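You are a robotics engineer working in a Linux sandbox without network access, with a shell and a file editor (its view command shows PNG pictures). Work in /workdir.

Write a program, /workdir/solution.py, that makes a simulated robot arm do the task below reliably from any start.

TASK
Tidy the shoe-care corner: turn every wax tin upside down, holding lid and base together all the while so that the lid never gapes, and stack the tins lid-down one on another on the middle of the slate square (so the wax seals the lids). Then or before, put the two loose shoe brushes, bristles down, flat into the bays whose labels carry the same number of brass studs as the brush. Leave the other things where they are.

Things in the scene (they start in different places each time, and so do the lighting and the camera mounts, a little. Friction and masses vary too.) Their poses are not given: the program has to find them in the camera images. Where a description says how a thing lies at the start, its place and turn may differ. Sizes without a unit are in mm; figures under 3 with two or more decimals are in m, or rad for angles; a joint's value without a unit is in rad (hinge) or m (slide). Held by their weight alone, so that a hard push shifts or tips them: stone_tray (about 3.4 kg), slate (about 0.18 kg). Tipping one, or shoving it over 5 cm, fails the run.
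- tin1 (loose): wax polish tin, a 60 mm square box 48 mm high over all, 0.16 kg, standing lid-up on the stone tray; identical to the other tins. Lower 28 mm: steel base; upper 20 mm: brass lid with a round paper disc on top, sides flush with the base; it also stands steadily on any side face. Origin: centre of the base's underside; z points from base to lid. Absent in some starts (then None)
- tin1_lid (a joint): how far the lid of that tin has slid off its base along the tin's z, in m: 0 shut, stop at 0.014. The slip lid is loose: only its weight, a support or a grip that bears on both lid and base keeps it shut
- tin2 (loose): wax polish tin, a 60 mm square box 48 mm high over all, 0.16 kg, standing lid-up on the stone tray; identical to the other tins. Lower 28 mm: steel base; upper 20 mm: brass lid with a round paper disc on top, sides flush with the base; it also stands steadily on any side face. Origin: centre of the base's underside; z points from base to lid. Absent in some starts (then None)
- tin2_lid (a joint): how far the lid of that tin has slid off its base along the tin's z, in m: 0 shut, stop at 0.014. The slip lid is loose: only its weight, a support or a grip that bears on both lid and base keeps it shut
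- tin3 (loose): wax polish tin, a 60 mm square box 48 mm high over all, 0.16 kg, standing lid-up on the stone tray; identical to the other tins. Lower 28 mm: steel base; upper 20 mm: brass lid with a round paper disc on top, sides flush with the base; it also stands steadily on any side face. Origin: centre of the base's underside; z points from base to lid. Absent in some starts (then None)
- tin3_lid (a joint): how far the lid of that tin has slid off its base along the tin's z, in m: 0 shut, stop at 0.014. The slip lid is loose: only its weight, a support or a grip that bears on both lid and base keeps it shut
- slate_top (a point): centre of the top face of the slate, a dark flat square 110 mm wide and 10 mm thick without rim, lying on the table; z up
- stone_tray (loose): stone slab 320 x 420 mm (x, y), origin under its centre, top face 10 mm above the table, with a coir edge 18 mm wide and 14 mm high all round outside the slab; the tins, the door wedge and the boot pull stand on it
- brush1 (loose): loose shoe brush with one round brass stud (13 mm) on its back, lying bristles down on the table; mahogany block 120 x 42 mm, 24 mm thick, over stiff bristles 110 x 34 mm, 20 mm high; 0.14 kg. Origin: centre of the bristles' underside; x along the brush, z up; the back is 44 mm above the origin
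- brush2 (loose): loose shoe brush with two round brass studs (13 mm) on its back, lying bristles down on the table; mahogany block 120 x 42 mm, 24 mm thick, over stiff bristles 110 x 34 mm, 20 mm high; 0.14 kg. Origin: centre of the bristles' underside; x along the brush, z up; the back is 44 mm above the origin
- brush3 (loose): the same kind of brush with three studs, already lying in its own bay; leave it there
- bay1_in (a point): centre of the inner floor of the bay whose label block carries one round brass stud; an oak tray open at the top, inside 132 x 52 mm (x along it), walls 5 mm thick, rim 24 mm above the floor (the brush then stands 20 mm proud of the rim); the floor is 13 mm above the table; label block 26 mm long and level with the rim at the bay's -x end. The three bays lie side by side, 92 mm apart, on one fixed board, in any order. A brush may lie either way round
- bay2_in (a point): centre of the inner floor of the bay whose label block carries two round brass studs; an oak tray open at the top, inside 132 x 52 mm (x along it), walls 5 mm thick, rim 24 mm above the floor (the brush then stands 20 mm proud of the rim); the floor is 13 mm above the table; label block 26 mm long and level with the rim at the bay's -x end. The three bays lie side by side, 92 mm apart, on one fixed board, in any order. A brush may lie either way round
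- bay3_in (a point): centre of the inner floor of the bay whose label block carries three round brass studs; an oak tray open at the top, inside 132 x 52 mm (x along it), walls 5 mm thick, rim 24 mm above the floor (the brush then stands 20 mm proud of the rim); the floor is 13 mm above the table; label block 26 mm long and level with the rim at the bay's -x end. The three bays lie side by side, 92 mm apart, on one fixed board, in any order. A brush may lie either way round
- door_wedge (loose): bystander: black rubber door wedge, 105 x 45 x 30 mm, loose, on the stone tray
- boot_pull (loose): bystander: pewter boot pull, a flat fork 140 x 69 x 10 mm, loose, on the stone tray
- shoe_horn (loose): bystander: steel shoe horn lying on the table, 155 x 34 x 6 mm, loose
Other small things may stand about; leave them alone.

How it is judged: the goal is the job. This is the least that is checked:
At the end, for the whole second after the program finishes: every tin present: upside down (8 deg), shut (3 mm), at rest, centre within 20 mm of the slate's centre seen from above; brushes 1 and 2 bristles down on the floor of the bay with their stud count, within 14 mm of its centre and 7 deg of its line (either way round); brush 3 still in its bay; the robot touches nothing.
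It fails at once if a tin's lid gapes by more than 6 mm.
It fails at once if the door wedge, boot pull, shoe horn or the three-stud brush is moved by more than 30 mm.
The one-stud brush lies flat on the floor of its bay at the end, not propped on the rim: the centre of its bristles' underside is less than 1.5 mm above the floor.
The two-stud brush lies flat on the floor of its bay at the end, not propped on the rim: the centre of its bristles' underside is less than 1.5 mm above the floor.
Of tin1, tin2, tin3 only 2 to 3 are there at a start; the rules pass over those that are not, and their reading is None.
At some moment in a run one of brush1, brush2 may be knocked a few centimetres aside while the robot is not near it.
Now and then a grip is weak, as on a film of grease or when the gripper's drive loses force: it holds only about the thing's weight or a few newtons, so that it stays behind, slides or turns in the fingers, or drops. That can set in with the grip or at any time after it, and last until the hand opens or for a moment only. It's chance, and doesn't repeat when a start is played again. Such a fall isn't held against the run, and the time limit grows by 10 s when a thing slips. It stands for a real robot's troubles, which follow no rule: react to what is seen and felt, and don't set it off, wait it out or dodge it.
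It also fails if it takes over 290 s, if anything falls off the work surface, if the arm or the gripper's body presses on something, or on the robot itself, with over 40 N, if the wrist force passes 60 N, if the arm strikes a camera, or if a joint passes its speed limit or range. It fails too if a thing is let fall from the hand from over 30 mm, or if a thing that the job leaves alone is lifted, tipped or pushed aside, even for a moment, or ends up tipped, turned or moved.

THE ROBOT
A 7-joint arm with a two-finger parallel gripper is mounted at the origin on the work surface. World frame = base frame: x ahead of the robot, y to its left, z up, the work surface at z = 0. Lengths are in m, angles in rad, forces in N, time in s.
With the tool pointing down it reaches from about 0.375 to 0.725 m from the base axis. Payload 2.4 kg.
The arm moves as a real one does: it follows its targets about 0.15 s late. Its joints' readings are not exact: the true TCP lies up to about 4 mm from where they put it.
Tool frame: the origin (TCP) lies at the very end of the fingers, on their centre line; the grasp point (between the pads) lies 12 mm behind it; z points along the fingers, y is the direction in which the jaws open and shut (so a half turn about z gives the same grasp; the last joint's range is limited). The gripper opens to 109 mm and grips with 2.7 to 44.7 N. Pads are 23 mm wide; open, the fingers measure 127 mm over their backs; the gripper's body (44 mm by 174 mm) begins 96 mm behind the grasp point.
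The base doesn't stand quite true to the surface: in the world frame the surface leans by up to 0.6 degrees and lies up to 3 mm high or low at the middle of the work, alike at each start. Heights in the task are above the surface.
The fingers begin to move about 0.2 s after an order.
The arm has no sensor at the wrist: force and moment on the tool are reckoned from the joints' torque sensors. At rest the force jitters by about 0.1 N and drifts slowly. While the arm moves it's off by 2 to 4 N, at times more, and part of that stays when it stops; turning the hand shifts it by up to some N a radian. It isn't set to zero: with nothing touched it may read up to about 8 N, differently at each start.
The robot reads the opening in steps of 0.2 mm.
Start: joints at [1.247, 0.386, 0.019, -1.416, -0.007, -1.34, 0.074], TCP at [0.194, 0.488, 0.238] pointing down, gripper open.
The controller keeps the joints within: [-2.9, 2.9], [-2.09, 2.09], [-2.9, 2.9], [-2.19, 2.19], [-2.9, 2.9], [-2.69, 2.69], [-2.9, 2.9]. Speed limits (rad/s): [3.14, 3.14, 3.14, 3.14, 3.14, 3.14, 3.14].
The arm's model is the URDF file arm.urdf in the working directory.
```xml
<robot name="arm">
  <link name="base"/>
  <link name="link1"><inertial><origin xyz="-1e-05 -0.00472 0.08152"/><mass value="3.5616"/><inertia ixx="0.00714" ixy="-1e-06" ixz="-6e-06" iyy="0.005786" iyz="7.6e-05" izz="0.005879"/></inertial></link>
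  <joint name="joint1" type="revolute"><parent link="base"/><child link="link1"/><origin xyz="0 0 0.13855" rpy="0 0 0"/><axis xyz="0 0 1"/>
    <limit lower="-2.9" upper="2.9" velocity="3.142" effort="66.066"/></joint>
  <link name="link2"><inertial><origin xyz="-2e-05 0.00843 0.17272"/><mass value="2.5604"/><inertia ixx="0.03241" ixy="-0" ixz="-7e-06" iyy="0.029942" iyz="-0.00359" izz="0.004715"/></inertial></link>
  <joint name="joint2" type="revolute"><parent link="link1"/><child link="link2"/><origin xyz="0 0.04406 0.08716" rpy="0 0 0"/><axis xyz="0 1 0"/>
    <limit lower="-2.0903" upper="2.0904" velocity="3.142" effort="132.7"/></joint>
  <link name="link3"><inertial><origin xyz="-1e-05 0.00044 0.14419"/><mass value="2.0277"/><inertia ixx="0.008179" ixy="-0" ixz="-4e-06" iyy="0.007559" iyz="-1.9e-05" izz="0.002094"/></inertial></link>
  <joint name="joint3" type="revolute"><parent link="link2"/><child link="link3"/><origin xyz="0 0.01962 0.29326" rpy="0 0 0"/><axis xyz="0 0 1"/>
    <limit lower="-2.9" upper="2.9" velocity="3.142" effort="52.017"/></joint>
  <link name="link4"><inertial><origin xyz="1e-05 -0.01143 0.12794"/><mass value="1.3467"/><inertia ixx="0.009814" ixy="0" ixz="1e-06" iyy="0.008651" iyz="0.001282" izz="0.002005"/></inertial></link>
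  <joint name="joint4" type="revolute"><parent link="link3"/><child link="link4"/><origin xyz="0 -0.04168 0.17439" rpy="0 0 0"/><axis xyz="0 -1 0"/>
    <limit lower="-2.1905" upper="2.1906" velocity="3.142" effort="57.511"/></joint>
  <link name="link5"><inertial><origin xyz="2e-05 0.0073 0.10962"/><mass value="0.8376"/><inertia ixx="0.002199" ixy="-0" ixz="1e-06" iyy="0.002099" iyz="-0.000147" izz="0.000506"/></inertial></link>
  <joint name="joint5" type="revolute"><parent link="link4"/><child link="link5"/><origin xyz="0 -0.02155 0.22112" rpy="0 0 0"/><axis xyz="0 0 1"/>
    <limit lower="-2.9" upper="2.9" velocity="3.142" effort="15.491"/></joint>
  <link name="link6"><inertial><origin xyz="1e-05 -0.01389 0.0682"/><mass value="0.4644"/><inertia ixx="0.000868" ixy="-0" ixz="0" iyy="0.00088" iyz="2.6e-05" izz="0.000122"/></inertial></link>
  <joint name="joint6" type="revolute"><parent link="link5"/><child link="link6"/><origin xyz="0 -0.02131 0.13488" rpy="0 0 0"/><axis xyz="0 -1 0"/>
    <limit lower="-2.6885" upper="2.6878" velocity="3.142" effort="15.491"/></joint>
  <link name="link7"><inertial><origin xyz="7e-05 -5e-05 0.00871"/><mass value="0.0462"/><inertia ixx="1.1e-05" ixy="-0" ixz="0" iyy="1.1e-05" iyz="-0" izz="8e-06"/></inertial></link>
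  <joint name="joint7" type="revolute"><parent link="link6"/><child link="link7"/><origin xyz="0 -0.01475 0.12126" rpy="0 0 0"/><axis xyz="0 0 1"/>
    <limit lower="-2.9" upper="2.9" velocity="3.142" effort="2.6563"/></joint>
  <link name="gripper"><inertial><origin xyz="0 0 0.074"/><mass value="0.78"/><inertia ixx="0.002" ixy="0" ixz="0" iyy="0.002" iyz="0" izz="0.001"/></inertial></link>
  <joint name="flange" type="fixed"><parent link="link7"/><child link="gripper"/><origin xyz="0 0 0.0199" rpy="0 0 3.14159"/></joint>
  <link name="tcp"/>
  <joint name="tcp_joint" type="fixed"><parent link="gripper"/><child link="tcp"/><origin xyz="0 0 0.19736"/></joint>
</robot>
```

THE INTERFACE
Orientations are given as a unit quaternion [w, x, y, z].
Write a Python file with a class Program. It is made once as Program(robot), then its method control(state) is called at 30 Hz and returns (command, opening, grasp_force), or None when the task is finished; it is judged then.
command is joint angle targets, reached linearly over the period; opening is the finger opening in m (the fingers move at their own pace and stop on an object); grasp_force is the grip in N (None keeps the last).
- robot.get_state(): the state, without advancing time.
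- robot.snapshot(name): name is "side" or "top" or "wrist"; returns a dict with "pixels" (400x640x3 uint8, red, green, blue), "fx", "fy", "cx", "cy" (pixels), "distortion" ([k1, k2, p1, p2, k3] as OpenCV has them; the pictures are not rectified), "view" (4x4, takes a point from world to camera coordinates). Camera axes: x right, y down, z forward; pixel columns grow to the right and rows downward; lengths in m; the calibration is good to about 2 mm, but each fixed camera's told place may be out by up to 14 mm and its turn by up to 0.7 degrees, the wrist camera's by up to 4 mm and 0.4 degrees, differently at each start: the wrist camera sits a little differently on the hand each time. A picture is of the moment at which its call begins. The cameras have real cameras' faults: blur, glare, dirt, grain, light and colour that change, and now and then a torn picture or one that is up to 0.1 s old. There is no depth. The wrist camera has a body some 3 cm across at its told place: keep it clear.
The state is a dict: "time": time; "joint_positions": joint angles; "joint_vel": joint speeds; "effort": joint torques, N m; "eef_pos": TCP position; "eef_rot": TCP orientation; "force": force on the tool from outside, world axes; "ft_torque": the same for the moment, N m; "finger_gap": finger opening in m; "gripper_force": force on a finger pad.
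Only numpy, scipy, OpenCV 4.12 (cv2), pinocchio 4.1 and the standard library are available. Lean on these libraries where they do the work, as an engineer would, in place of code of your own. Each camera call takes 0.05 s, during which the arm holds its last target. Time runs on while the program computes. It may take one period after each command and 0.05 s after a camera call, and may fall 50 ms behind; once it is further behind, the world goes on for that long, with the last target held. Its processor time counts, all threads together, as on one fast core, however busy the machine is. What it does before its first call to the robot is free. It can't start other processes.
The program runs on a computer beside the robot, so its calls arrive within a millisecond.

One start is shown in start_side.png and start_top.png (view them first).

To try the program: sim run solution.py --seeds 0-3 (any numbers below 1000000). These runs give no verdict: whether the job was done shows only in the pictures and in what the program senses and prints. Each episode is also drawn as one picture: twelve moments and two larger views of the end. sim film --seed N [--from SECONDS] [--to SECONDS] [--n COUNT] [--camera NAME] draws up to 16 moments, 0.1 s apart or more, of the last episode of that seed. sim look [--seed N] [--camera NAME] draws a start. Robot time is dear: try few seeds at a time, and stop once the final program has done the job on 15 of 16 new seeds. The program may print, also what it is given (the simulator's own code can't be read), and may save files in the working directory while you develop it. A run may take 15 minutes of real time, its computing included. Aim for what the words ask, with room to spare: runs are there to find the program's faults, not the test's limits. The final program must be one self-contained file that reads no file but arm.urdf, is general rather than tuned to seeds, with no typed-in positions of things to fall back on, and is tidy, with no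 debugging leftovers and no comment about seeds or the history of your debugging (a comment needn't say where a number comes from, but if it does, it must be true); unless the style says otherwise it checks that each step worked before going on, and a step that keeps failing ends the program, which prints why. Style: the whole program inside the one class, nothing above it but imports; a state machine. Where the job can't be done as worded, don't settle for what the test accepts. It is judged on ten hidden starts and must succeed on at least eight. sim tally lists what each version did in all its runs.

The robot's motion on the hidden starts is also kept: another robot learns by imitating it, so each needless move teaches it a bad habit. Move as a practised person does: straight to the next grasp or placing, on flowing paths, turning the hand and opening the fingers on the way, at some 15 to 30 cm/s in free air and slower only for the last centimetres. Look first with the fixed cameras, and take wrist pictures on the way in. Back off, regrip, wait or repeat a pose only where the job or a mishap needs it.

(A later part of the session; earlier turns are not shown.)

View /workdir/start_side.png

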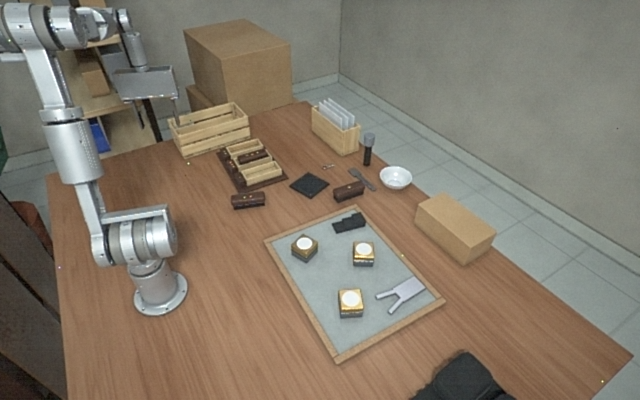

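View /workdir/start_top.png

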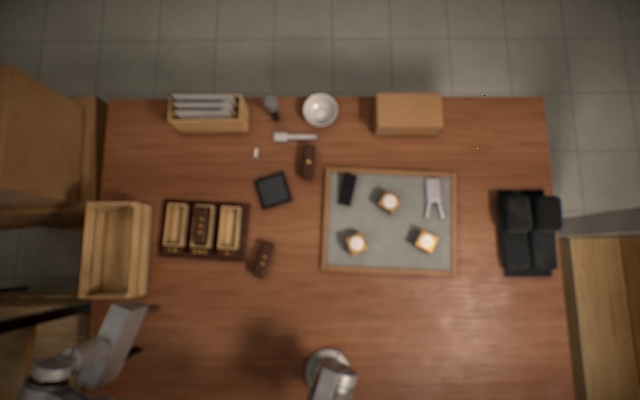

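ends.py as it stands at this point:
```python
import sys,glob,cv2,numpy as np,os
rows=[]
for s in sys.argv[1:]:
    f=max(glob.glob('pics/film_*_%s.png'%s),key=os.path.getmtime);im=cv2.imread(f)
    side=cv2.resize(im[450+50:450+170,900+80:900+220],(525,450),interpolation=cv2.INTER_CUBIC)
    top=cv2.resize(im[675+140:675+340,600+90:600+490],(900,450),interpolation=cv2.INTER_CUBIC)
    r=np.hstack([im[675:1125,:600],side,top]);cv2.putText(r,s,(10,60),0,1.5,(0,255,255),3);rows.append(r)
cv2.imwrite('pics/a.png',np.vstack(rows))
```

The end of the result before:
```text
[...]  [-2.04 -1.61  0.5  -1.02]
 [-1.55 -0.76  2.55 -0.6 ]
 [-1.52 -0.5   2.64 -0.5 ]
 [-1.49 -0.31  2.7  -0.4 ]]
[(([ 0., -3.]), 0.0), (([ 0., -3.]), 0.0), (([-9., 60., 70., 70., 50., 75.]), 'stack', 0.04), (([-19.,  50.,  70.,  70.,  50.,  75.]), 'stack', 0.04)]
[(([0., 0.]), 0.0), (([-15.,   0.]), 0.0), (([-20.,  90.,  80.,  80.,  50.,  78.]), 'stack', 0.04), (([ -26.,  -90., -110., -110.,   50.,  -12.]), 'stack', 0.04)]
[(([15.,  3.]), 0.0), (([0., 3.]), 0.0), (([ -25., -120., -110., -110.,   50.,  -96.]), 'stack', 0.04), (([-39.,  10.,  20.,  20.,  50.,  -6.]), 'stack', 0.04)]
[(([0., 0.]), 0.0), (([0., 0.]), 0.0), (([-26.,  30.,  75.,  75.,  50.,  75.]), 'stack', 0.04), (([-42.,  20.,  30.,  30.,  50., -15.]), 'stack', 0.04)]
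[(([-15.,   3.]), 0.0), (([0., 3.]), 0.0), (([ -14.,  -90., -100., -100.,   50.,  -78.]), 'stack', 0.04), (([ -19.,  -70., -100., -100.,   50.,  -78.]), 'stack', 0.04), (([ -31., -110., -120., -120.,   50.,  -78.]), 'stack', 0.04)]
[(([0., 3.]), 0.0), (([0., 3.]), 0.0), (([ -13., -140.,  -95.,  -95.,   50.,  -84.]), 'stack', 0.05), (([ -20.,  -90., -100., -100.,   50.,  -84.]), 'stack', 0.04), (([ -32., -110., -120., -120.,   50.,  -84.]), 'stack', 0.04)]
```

```bash
cd /workdir && awk 'length>120{print NR": "$0}' solution.py; python -m pyflakes solution.py; md5sum solution.py; sim run solution.py --seeds 110 | grep -v drawn; sim run solution.py --seeds 200-203 | grep -v drawn; python ends.py 200 201 202 203
```

View /workdir/pics/a.png

```text
ae6fc0c2aafb941ca5d059af65739cf2  solution.py
seed 110: ran (54.52 s, 1.38 s of it while the program computed)
  peaks (forces smoothed over 0.04 s; joint_speed as a share of its limit): {'wrist_N': 9.3, 'joint_speed': 0.83}
  printed:
    29.7 s: the tin is held too weakly.
    Done: 3 tins stacked lid-down, both brushes in their bays.
1 run
seed 200: ran (50.61 s, 1.44 s of it while the program computed)
  peaks (forces smoothed over 0.04 s; joint_speed as a share of its limit): {'wrist_N': 7.61, 'joint_speed': 0.74}
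  printed:
    Done: 3 tins stacked lid-down, both brushes in their bays.
seed 201: ran (50.83 s, 1.44 s of it while the program computed)
  peaks (forces smoothed over 0.04 s; joint_speed as a share of its limit): {'wrist_N': 11.1, 'joint_speed': 0.69}
  printed:
    Done: 3 tins stacked lid-down, both brushes in their bays.
seed 202: ran (43.86 s, 1.46 s of it while the program computed)
  peaks (forces smoothed over 0.04 s; joint_speed as a share of its limit): {'wrist_N': 9.1, 'joint_speed': 0.86}
  printed:
    6.3 s: the brush is held too weakly.
    Done: 2 tins stacked lid-down, both brushes in their bays.
seed 203: ran (40.28 s, 1.37 s of it while the program computed)
  peaks (forces smoothed over 0.04 s; joint_speed as a share of its limit): {'wrist_N': 8.81, 'joint_speed': 0.77}
  printed:
    Done: 2 tins stacked lid-down, both brushes in their bays.
4 run
```

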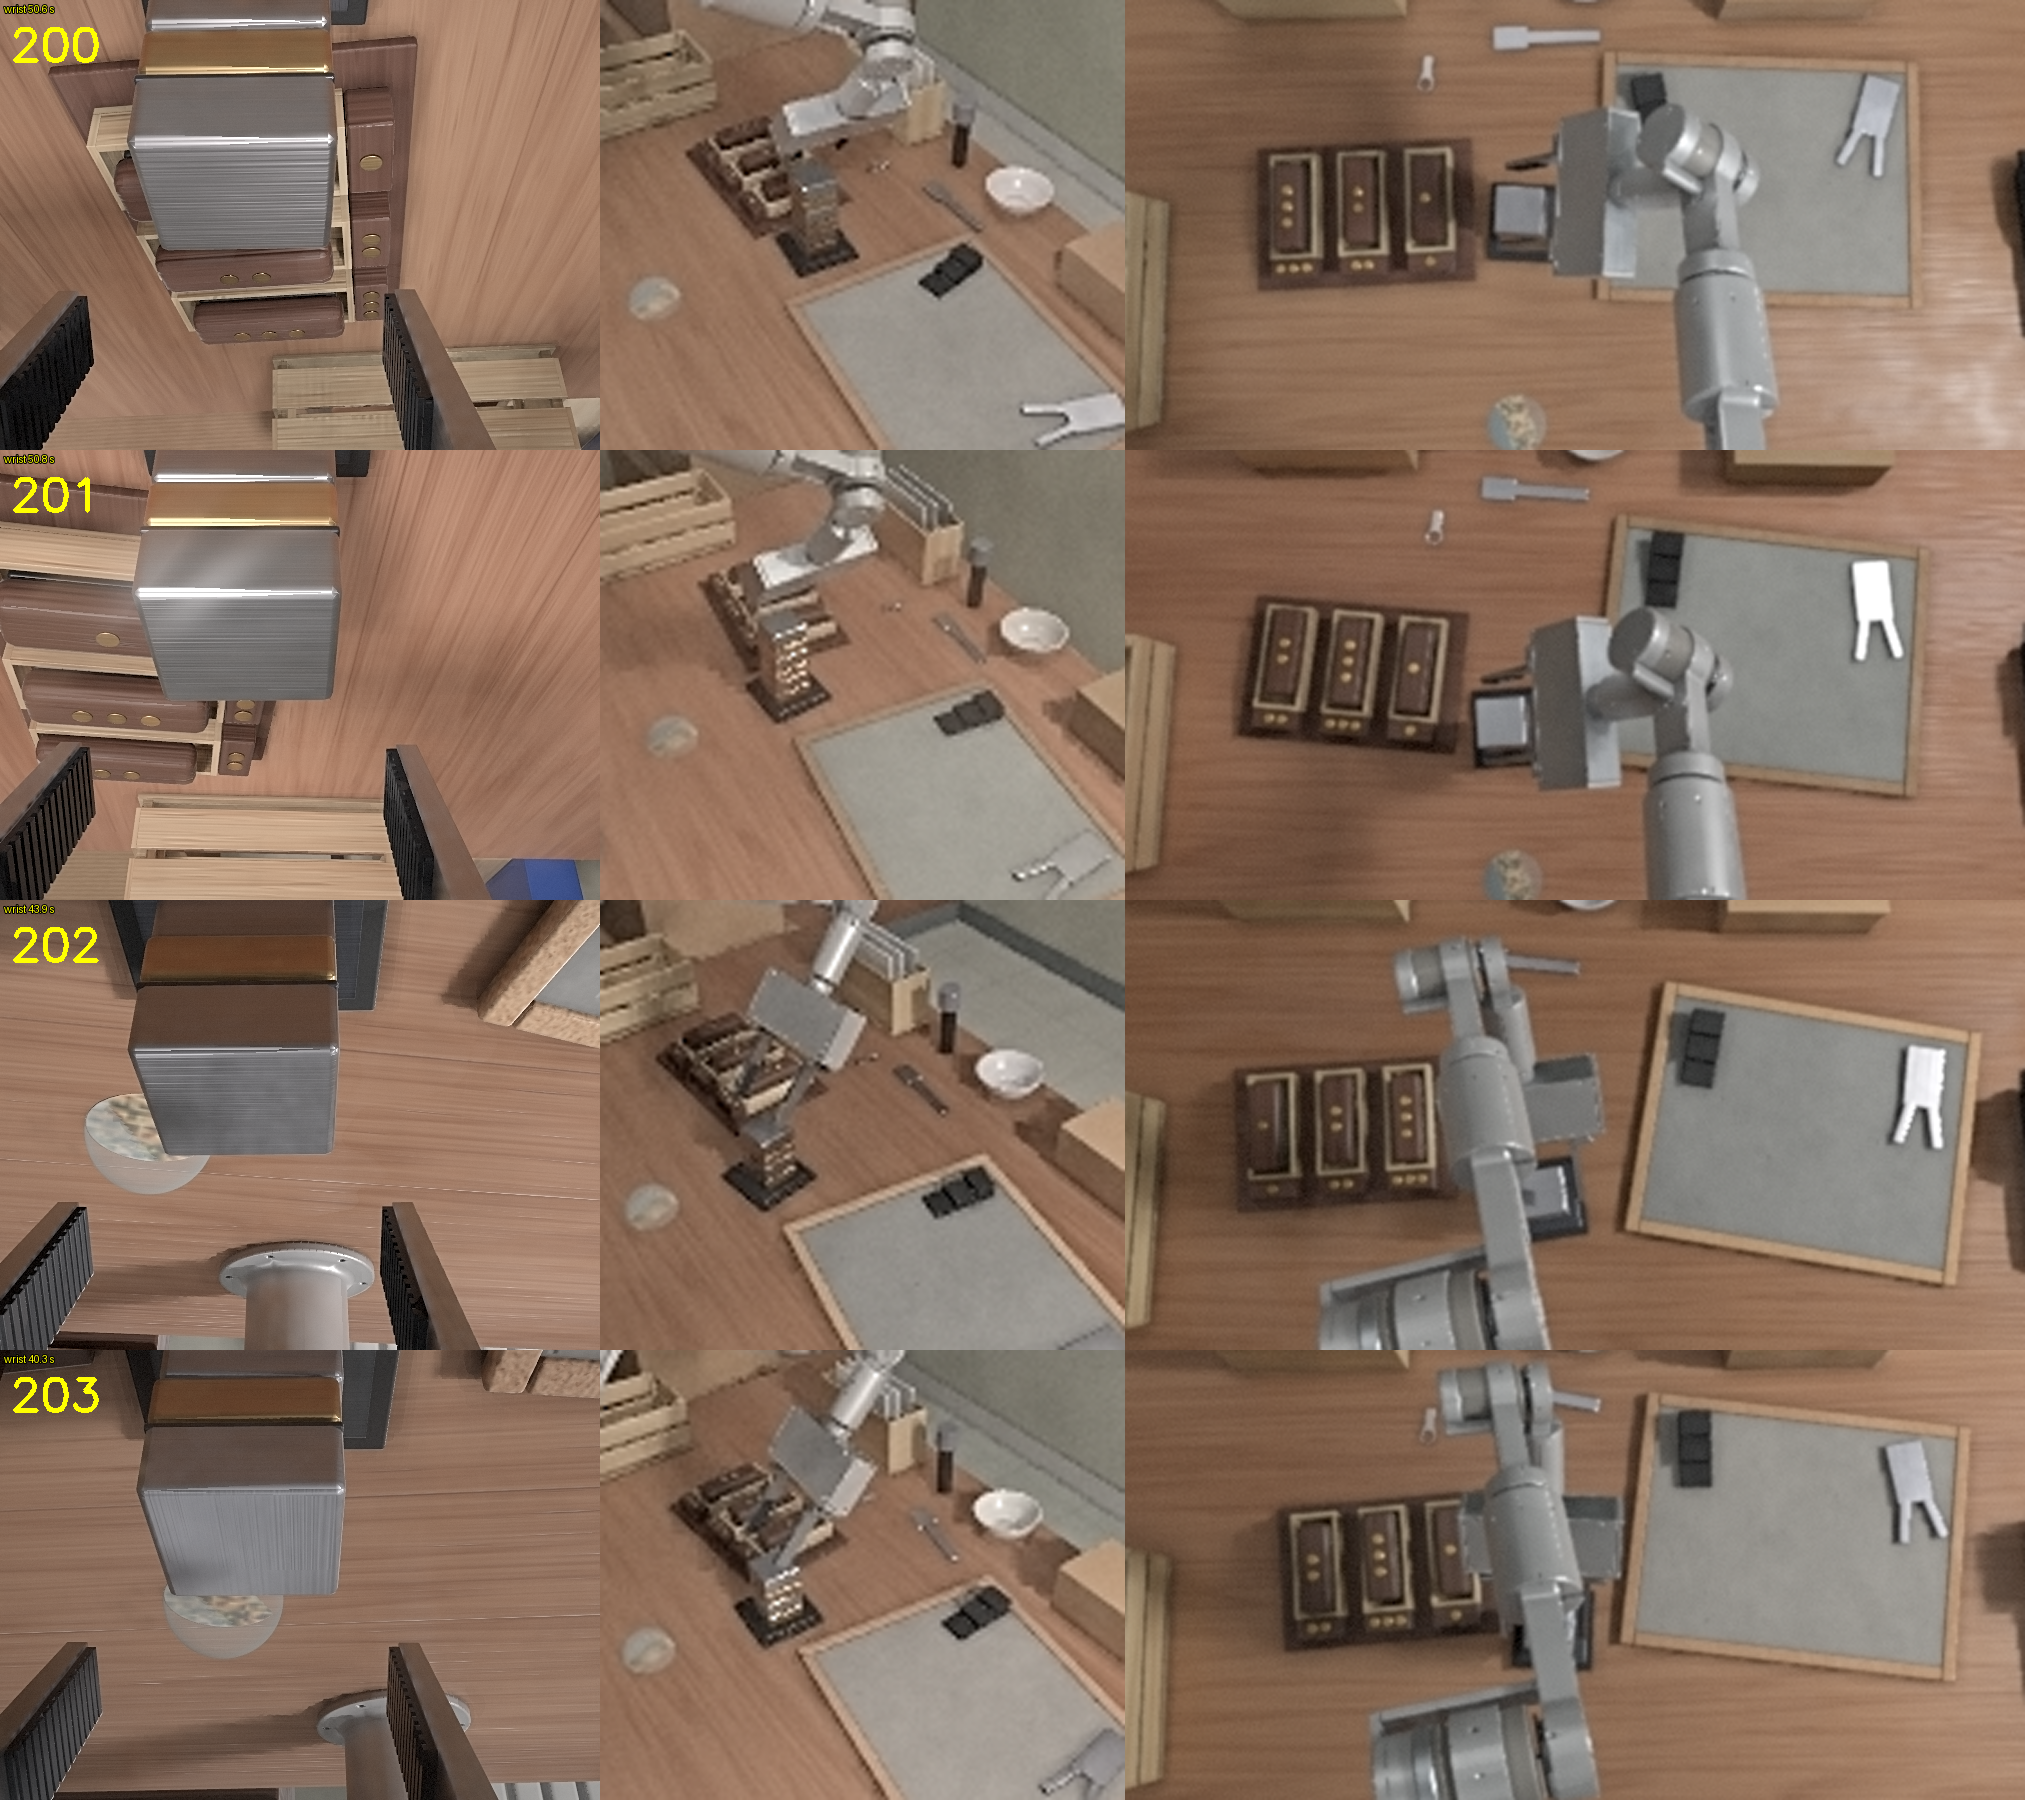

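```bash
cd /workdir && sim run solution.py --seeds 204-207 | grep -v drawn; python ends.py 204 205 206 207
```

View /workdir/pics/a.png

```text
seed 204: ran (54.18 s, 1.43 s of it while the program computed)
  peaks (forces smoothed over 0.04 s; joint_speed as a share of its limit): {'wrist_N': 8.0, 'joint_speed': 0.81}
  printed:
    12.0 s: the brush is held too weakly.
    Done: 3 tins stacked lid-down, both brushes in their bays.
seed 205: ran (51.92 s, 1.43 s of it while the program computed)
  peaks (forces smoothed over 0.04 s; joint_speed as a share of its limit): {'wrist_N': 12.21, 'joint_speed': 0.8}
  printed:
    4.1 s: the brush lies so that the planned grasp is out of reach.
    Done: 3 tins stacked lid-down, both brushes in their bays.
seed 206: ran (51.6 s, 1.4 s of it while the program computed)
  peaks (forces smoothed over 0.04 s; joint_speed as a share of its limit): {'wrist_N': 7.23, 'joint_speed': 0.87}
  printed:
    Done: 3 tins stacked lid-down, both brushes in their bays.
seed 207: ran (59.1 s, 1.4 s of it while the program computed)
  peaks (forces smoothed over 0.04 s; joint_speed as a share of its limit): {'wrist_N': 7.75, 'joint_speed': 0.83}
  printed:
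    5.7 s: the brush is held too weakly.
    9.4 s: the brush met something before it reached its support.
    Done: 3 tins stacked lid-down, both brushes in their bays.
4 run
```

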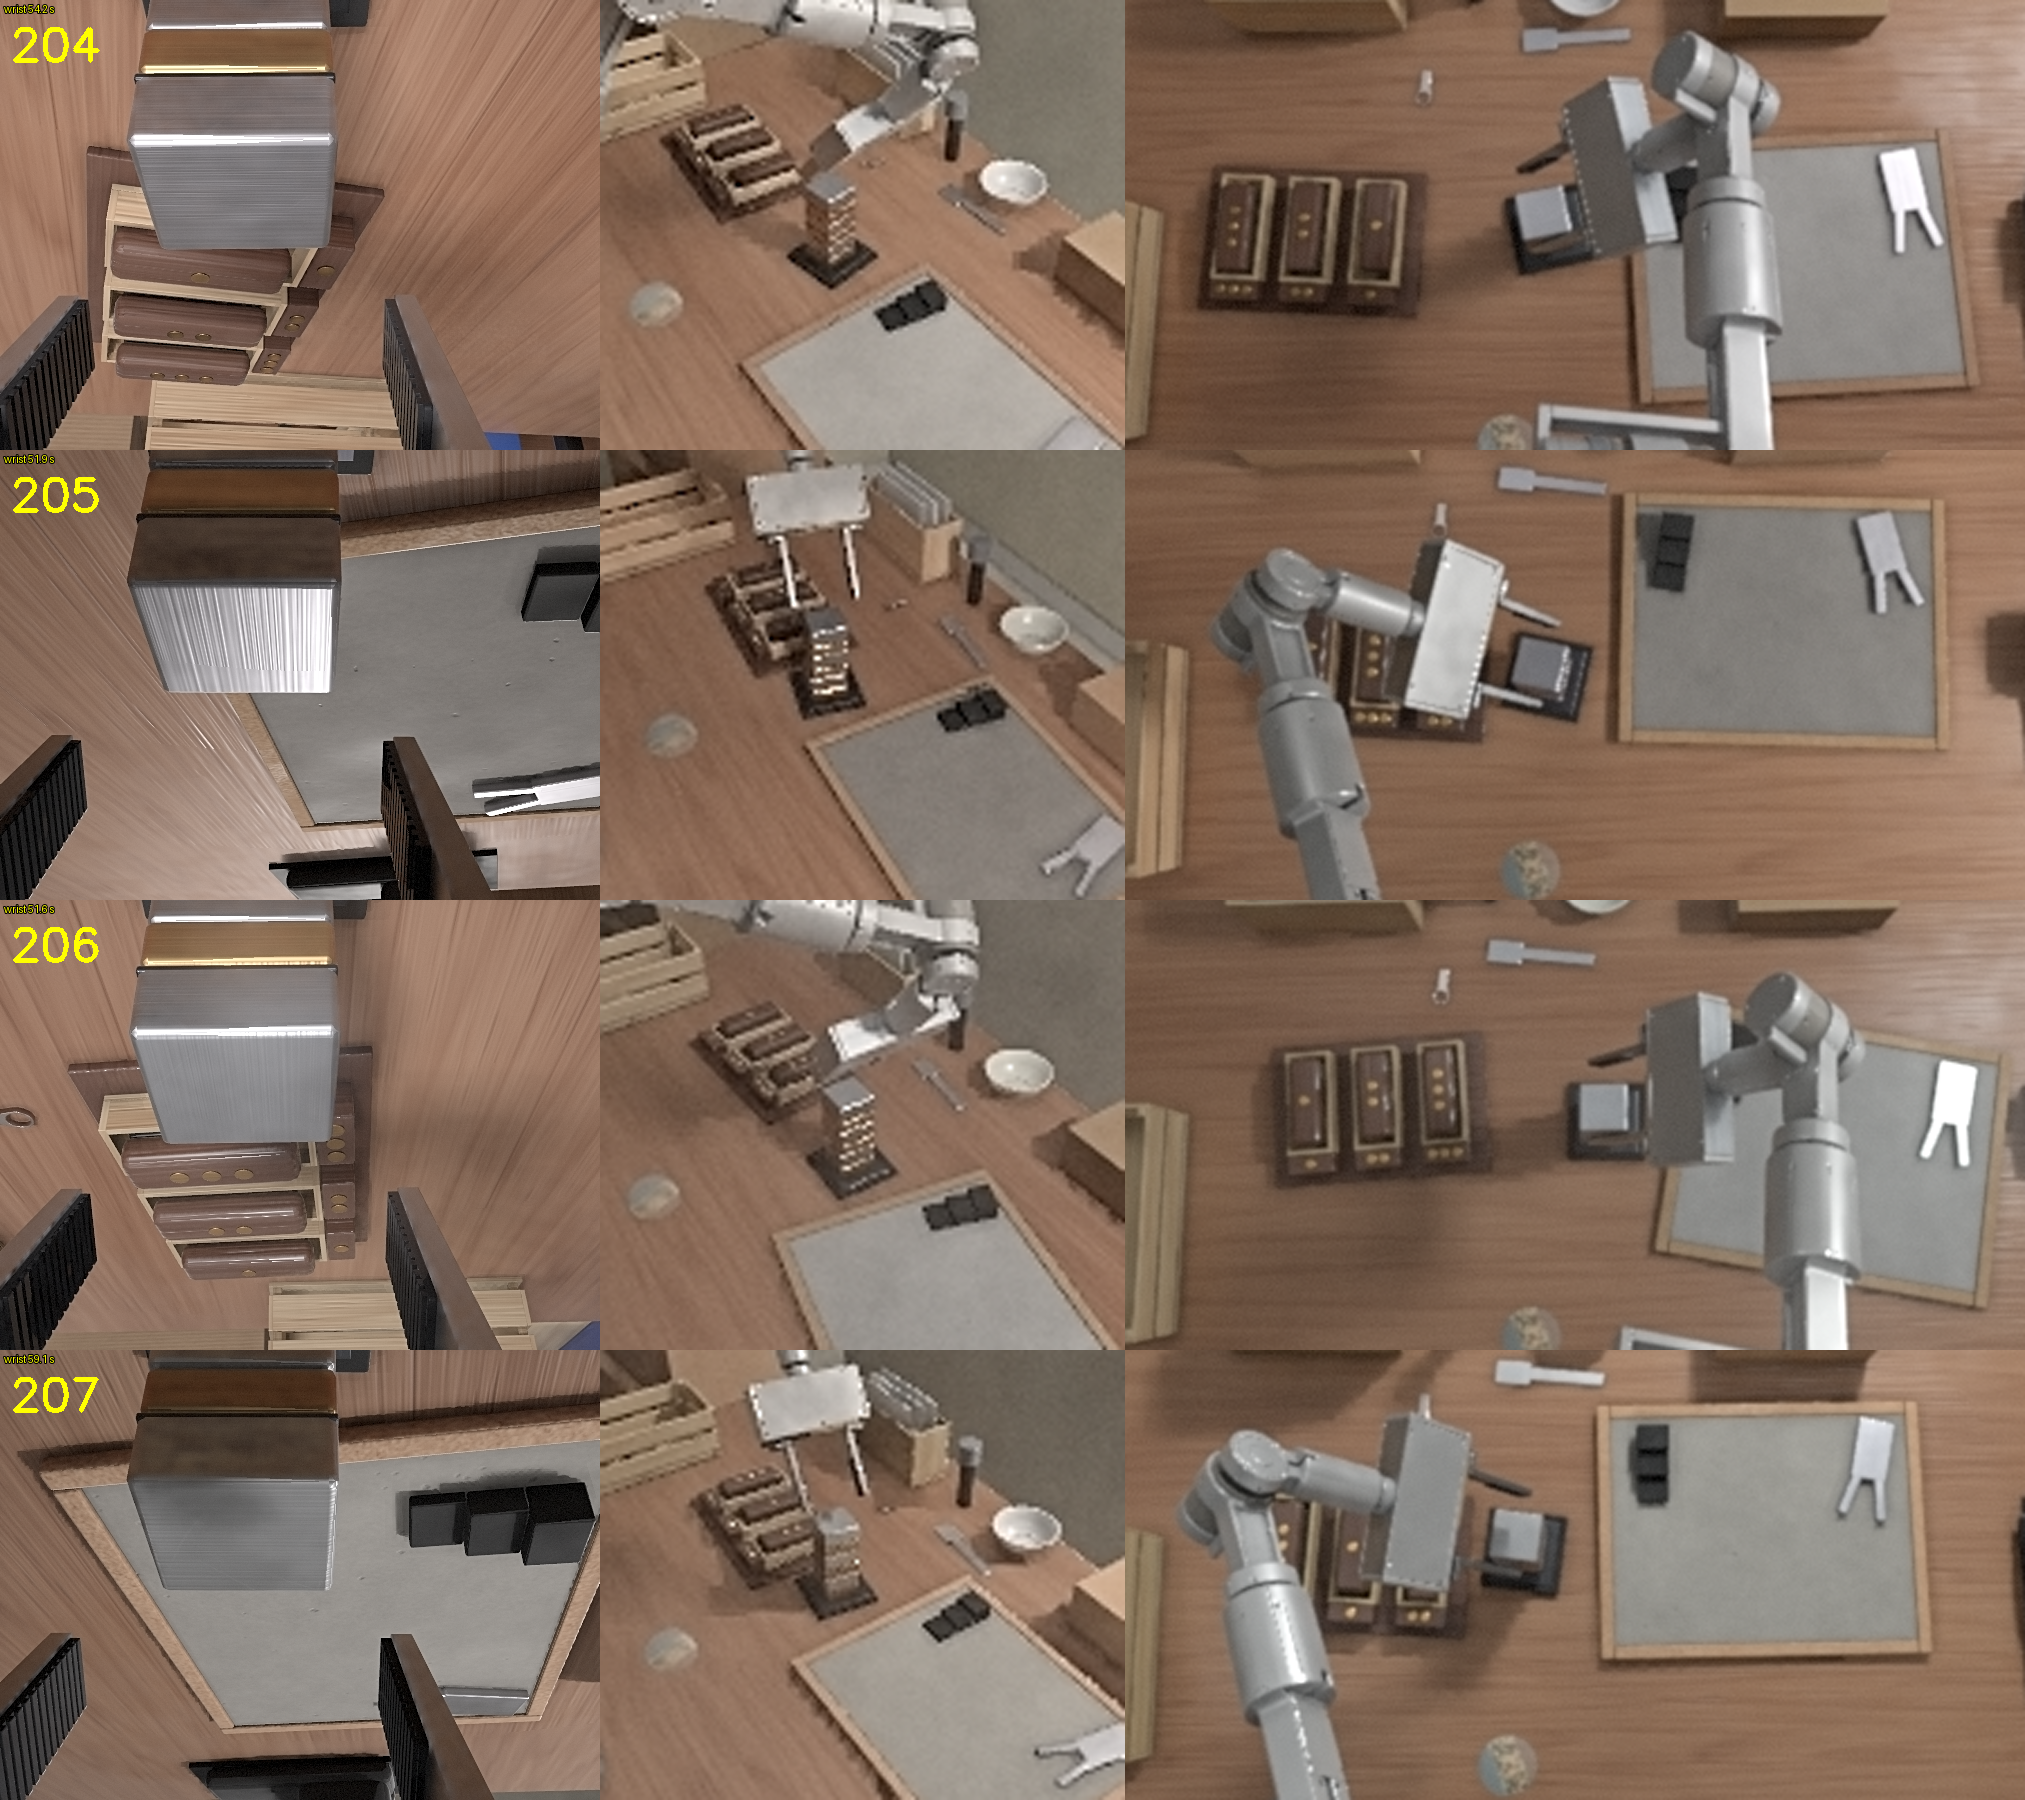

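```bash
cd /workdir && sim film --seed 205 --from 2 --to 14 --n 16 --camera wrist;  sim film --seed 207 --from 6.5 --to 11 --n 16 --camera wrist; sim film --seed 205 --from 0 --to 18 --n 8 --camera top
```

View /workdir/pics/part_7_205.png

View /workdir/pics/part_8_207.png

View /workdir/pics/part_9_205.png

```text
picture: /workdir/pics/part_7_205.png
picture: /workdir/pics/part_8_207.png
picture: /workdir/pics/part_9_205.png
```

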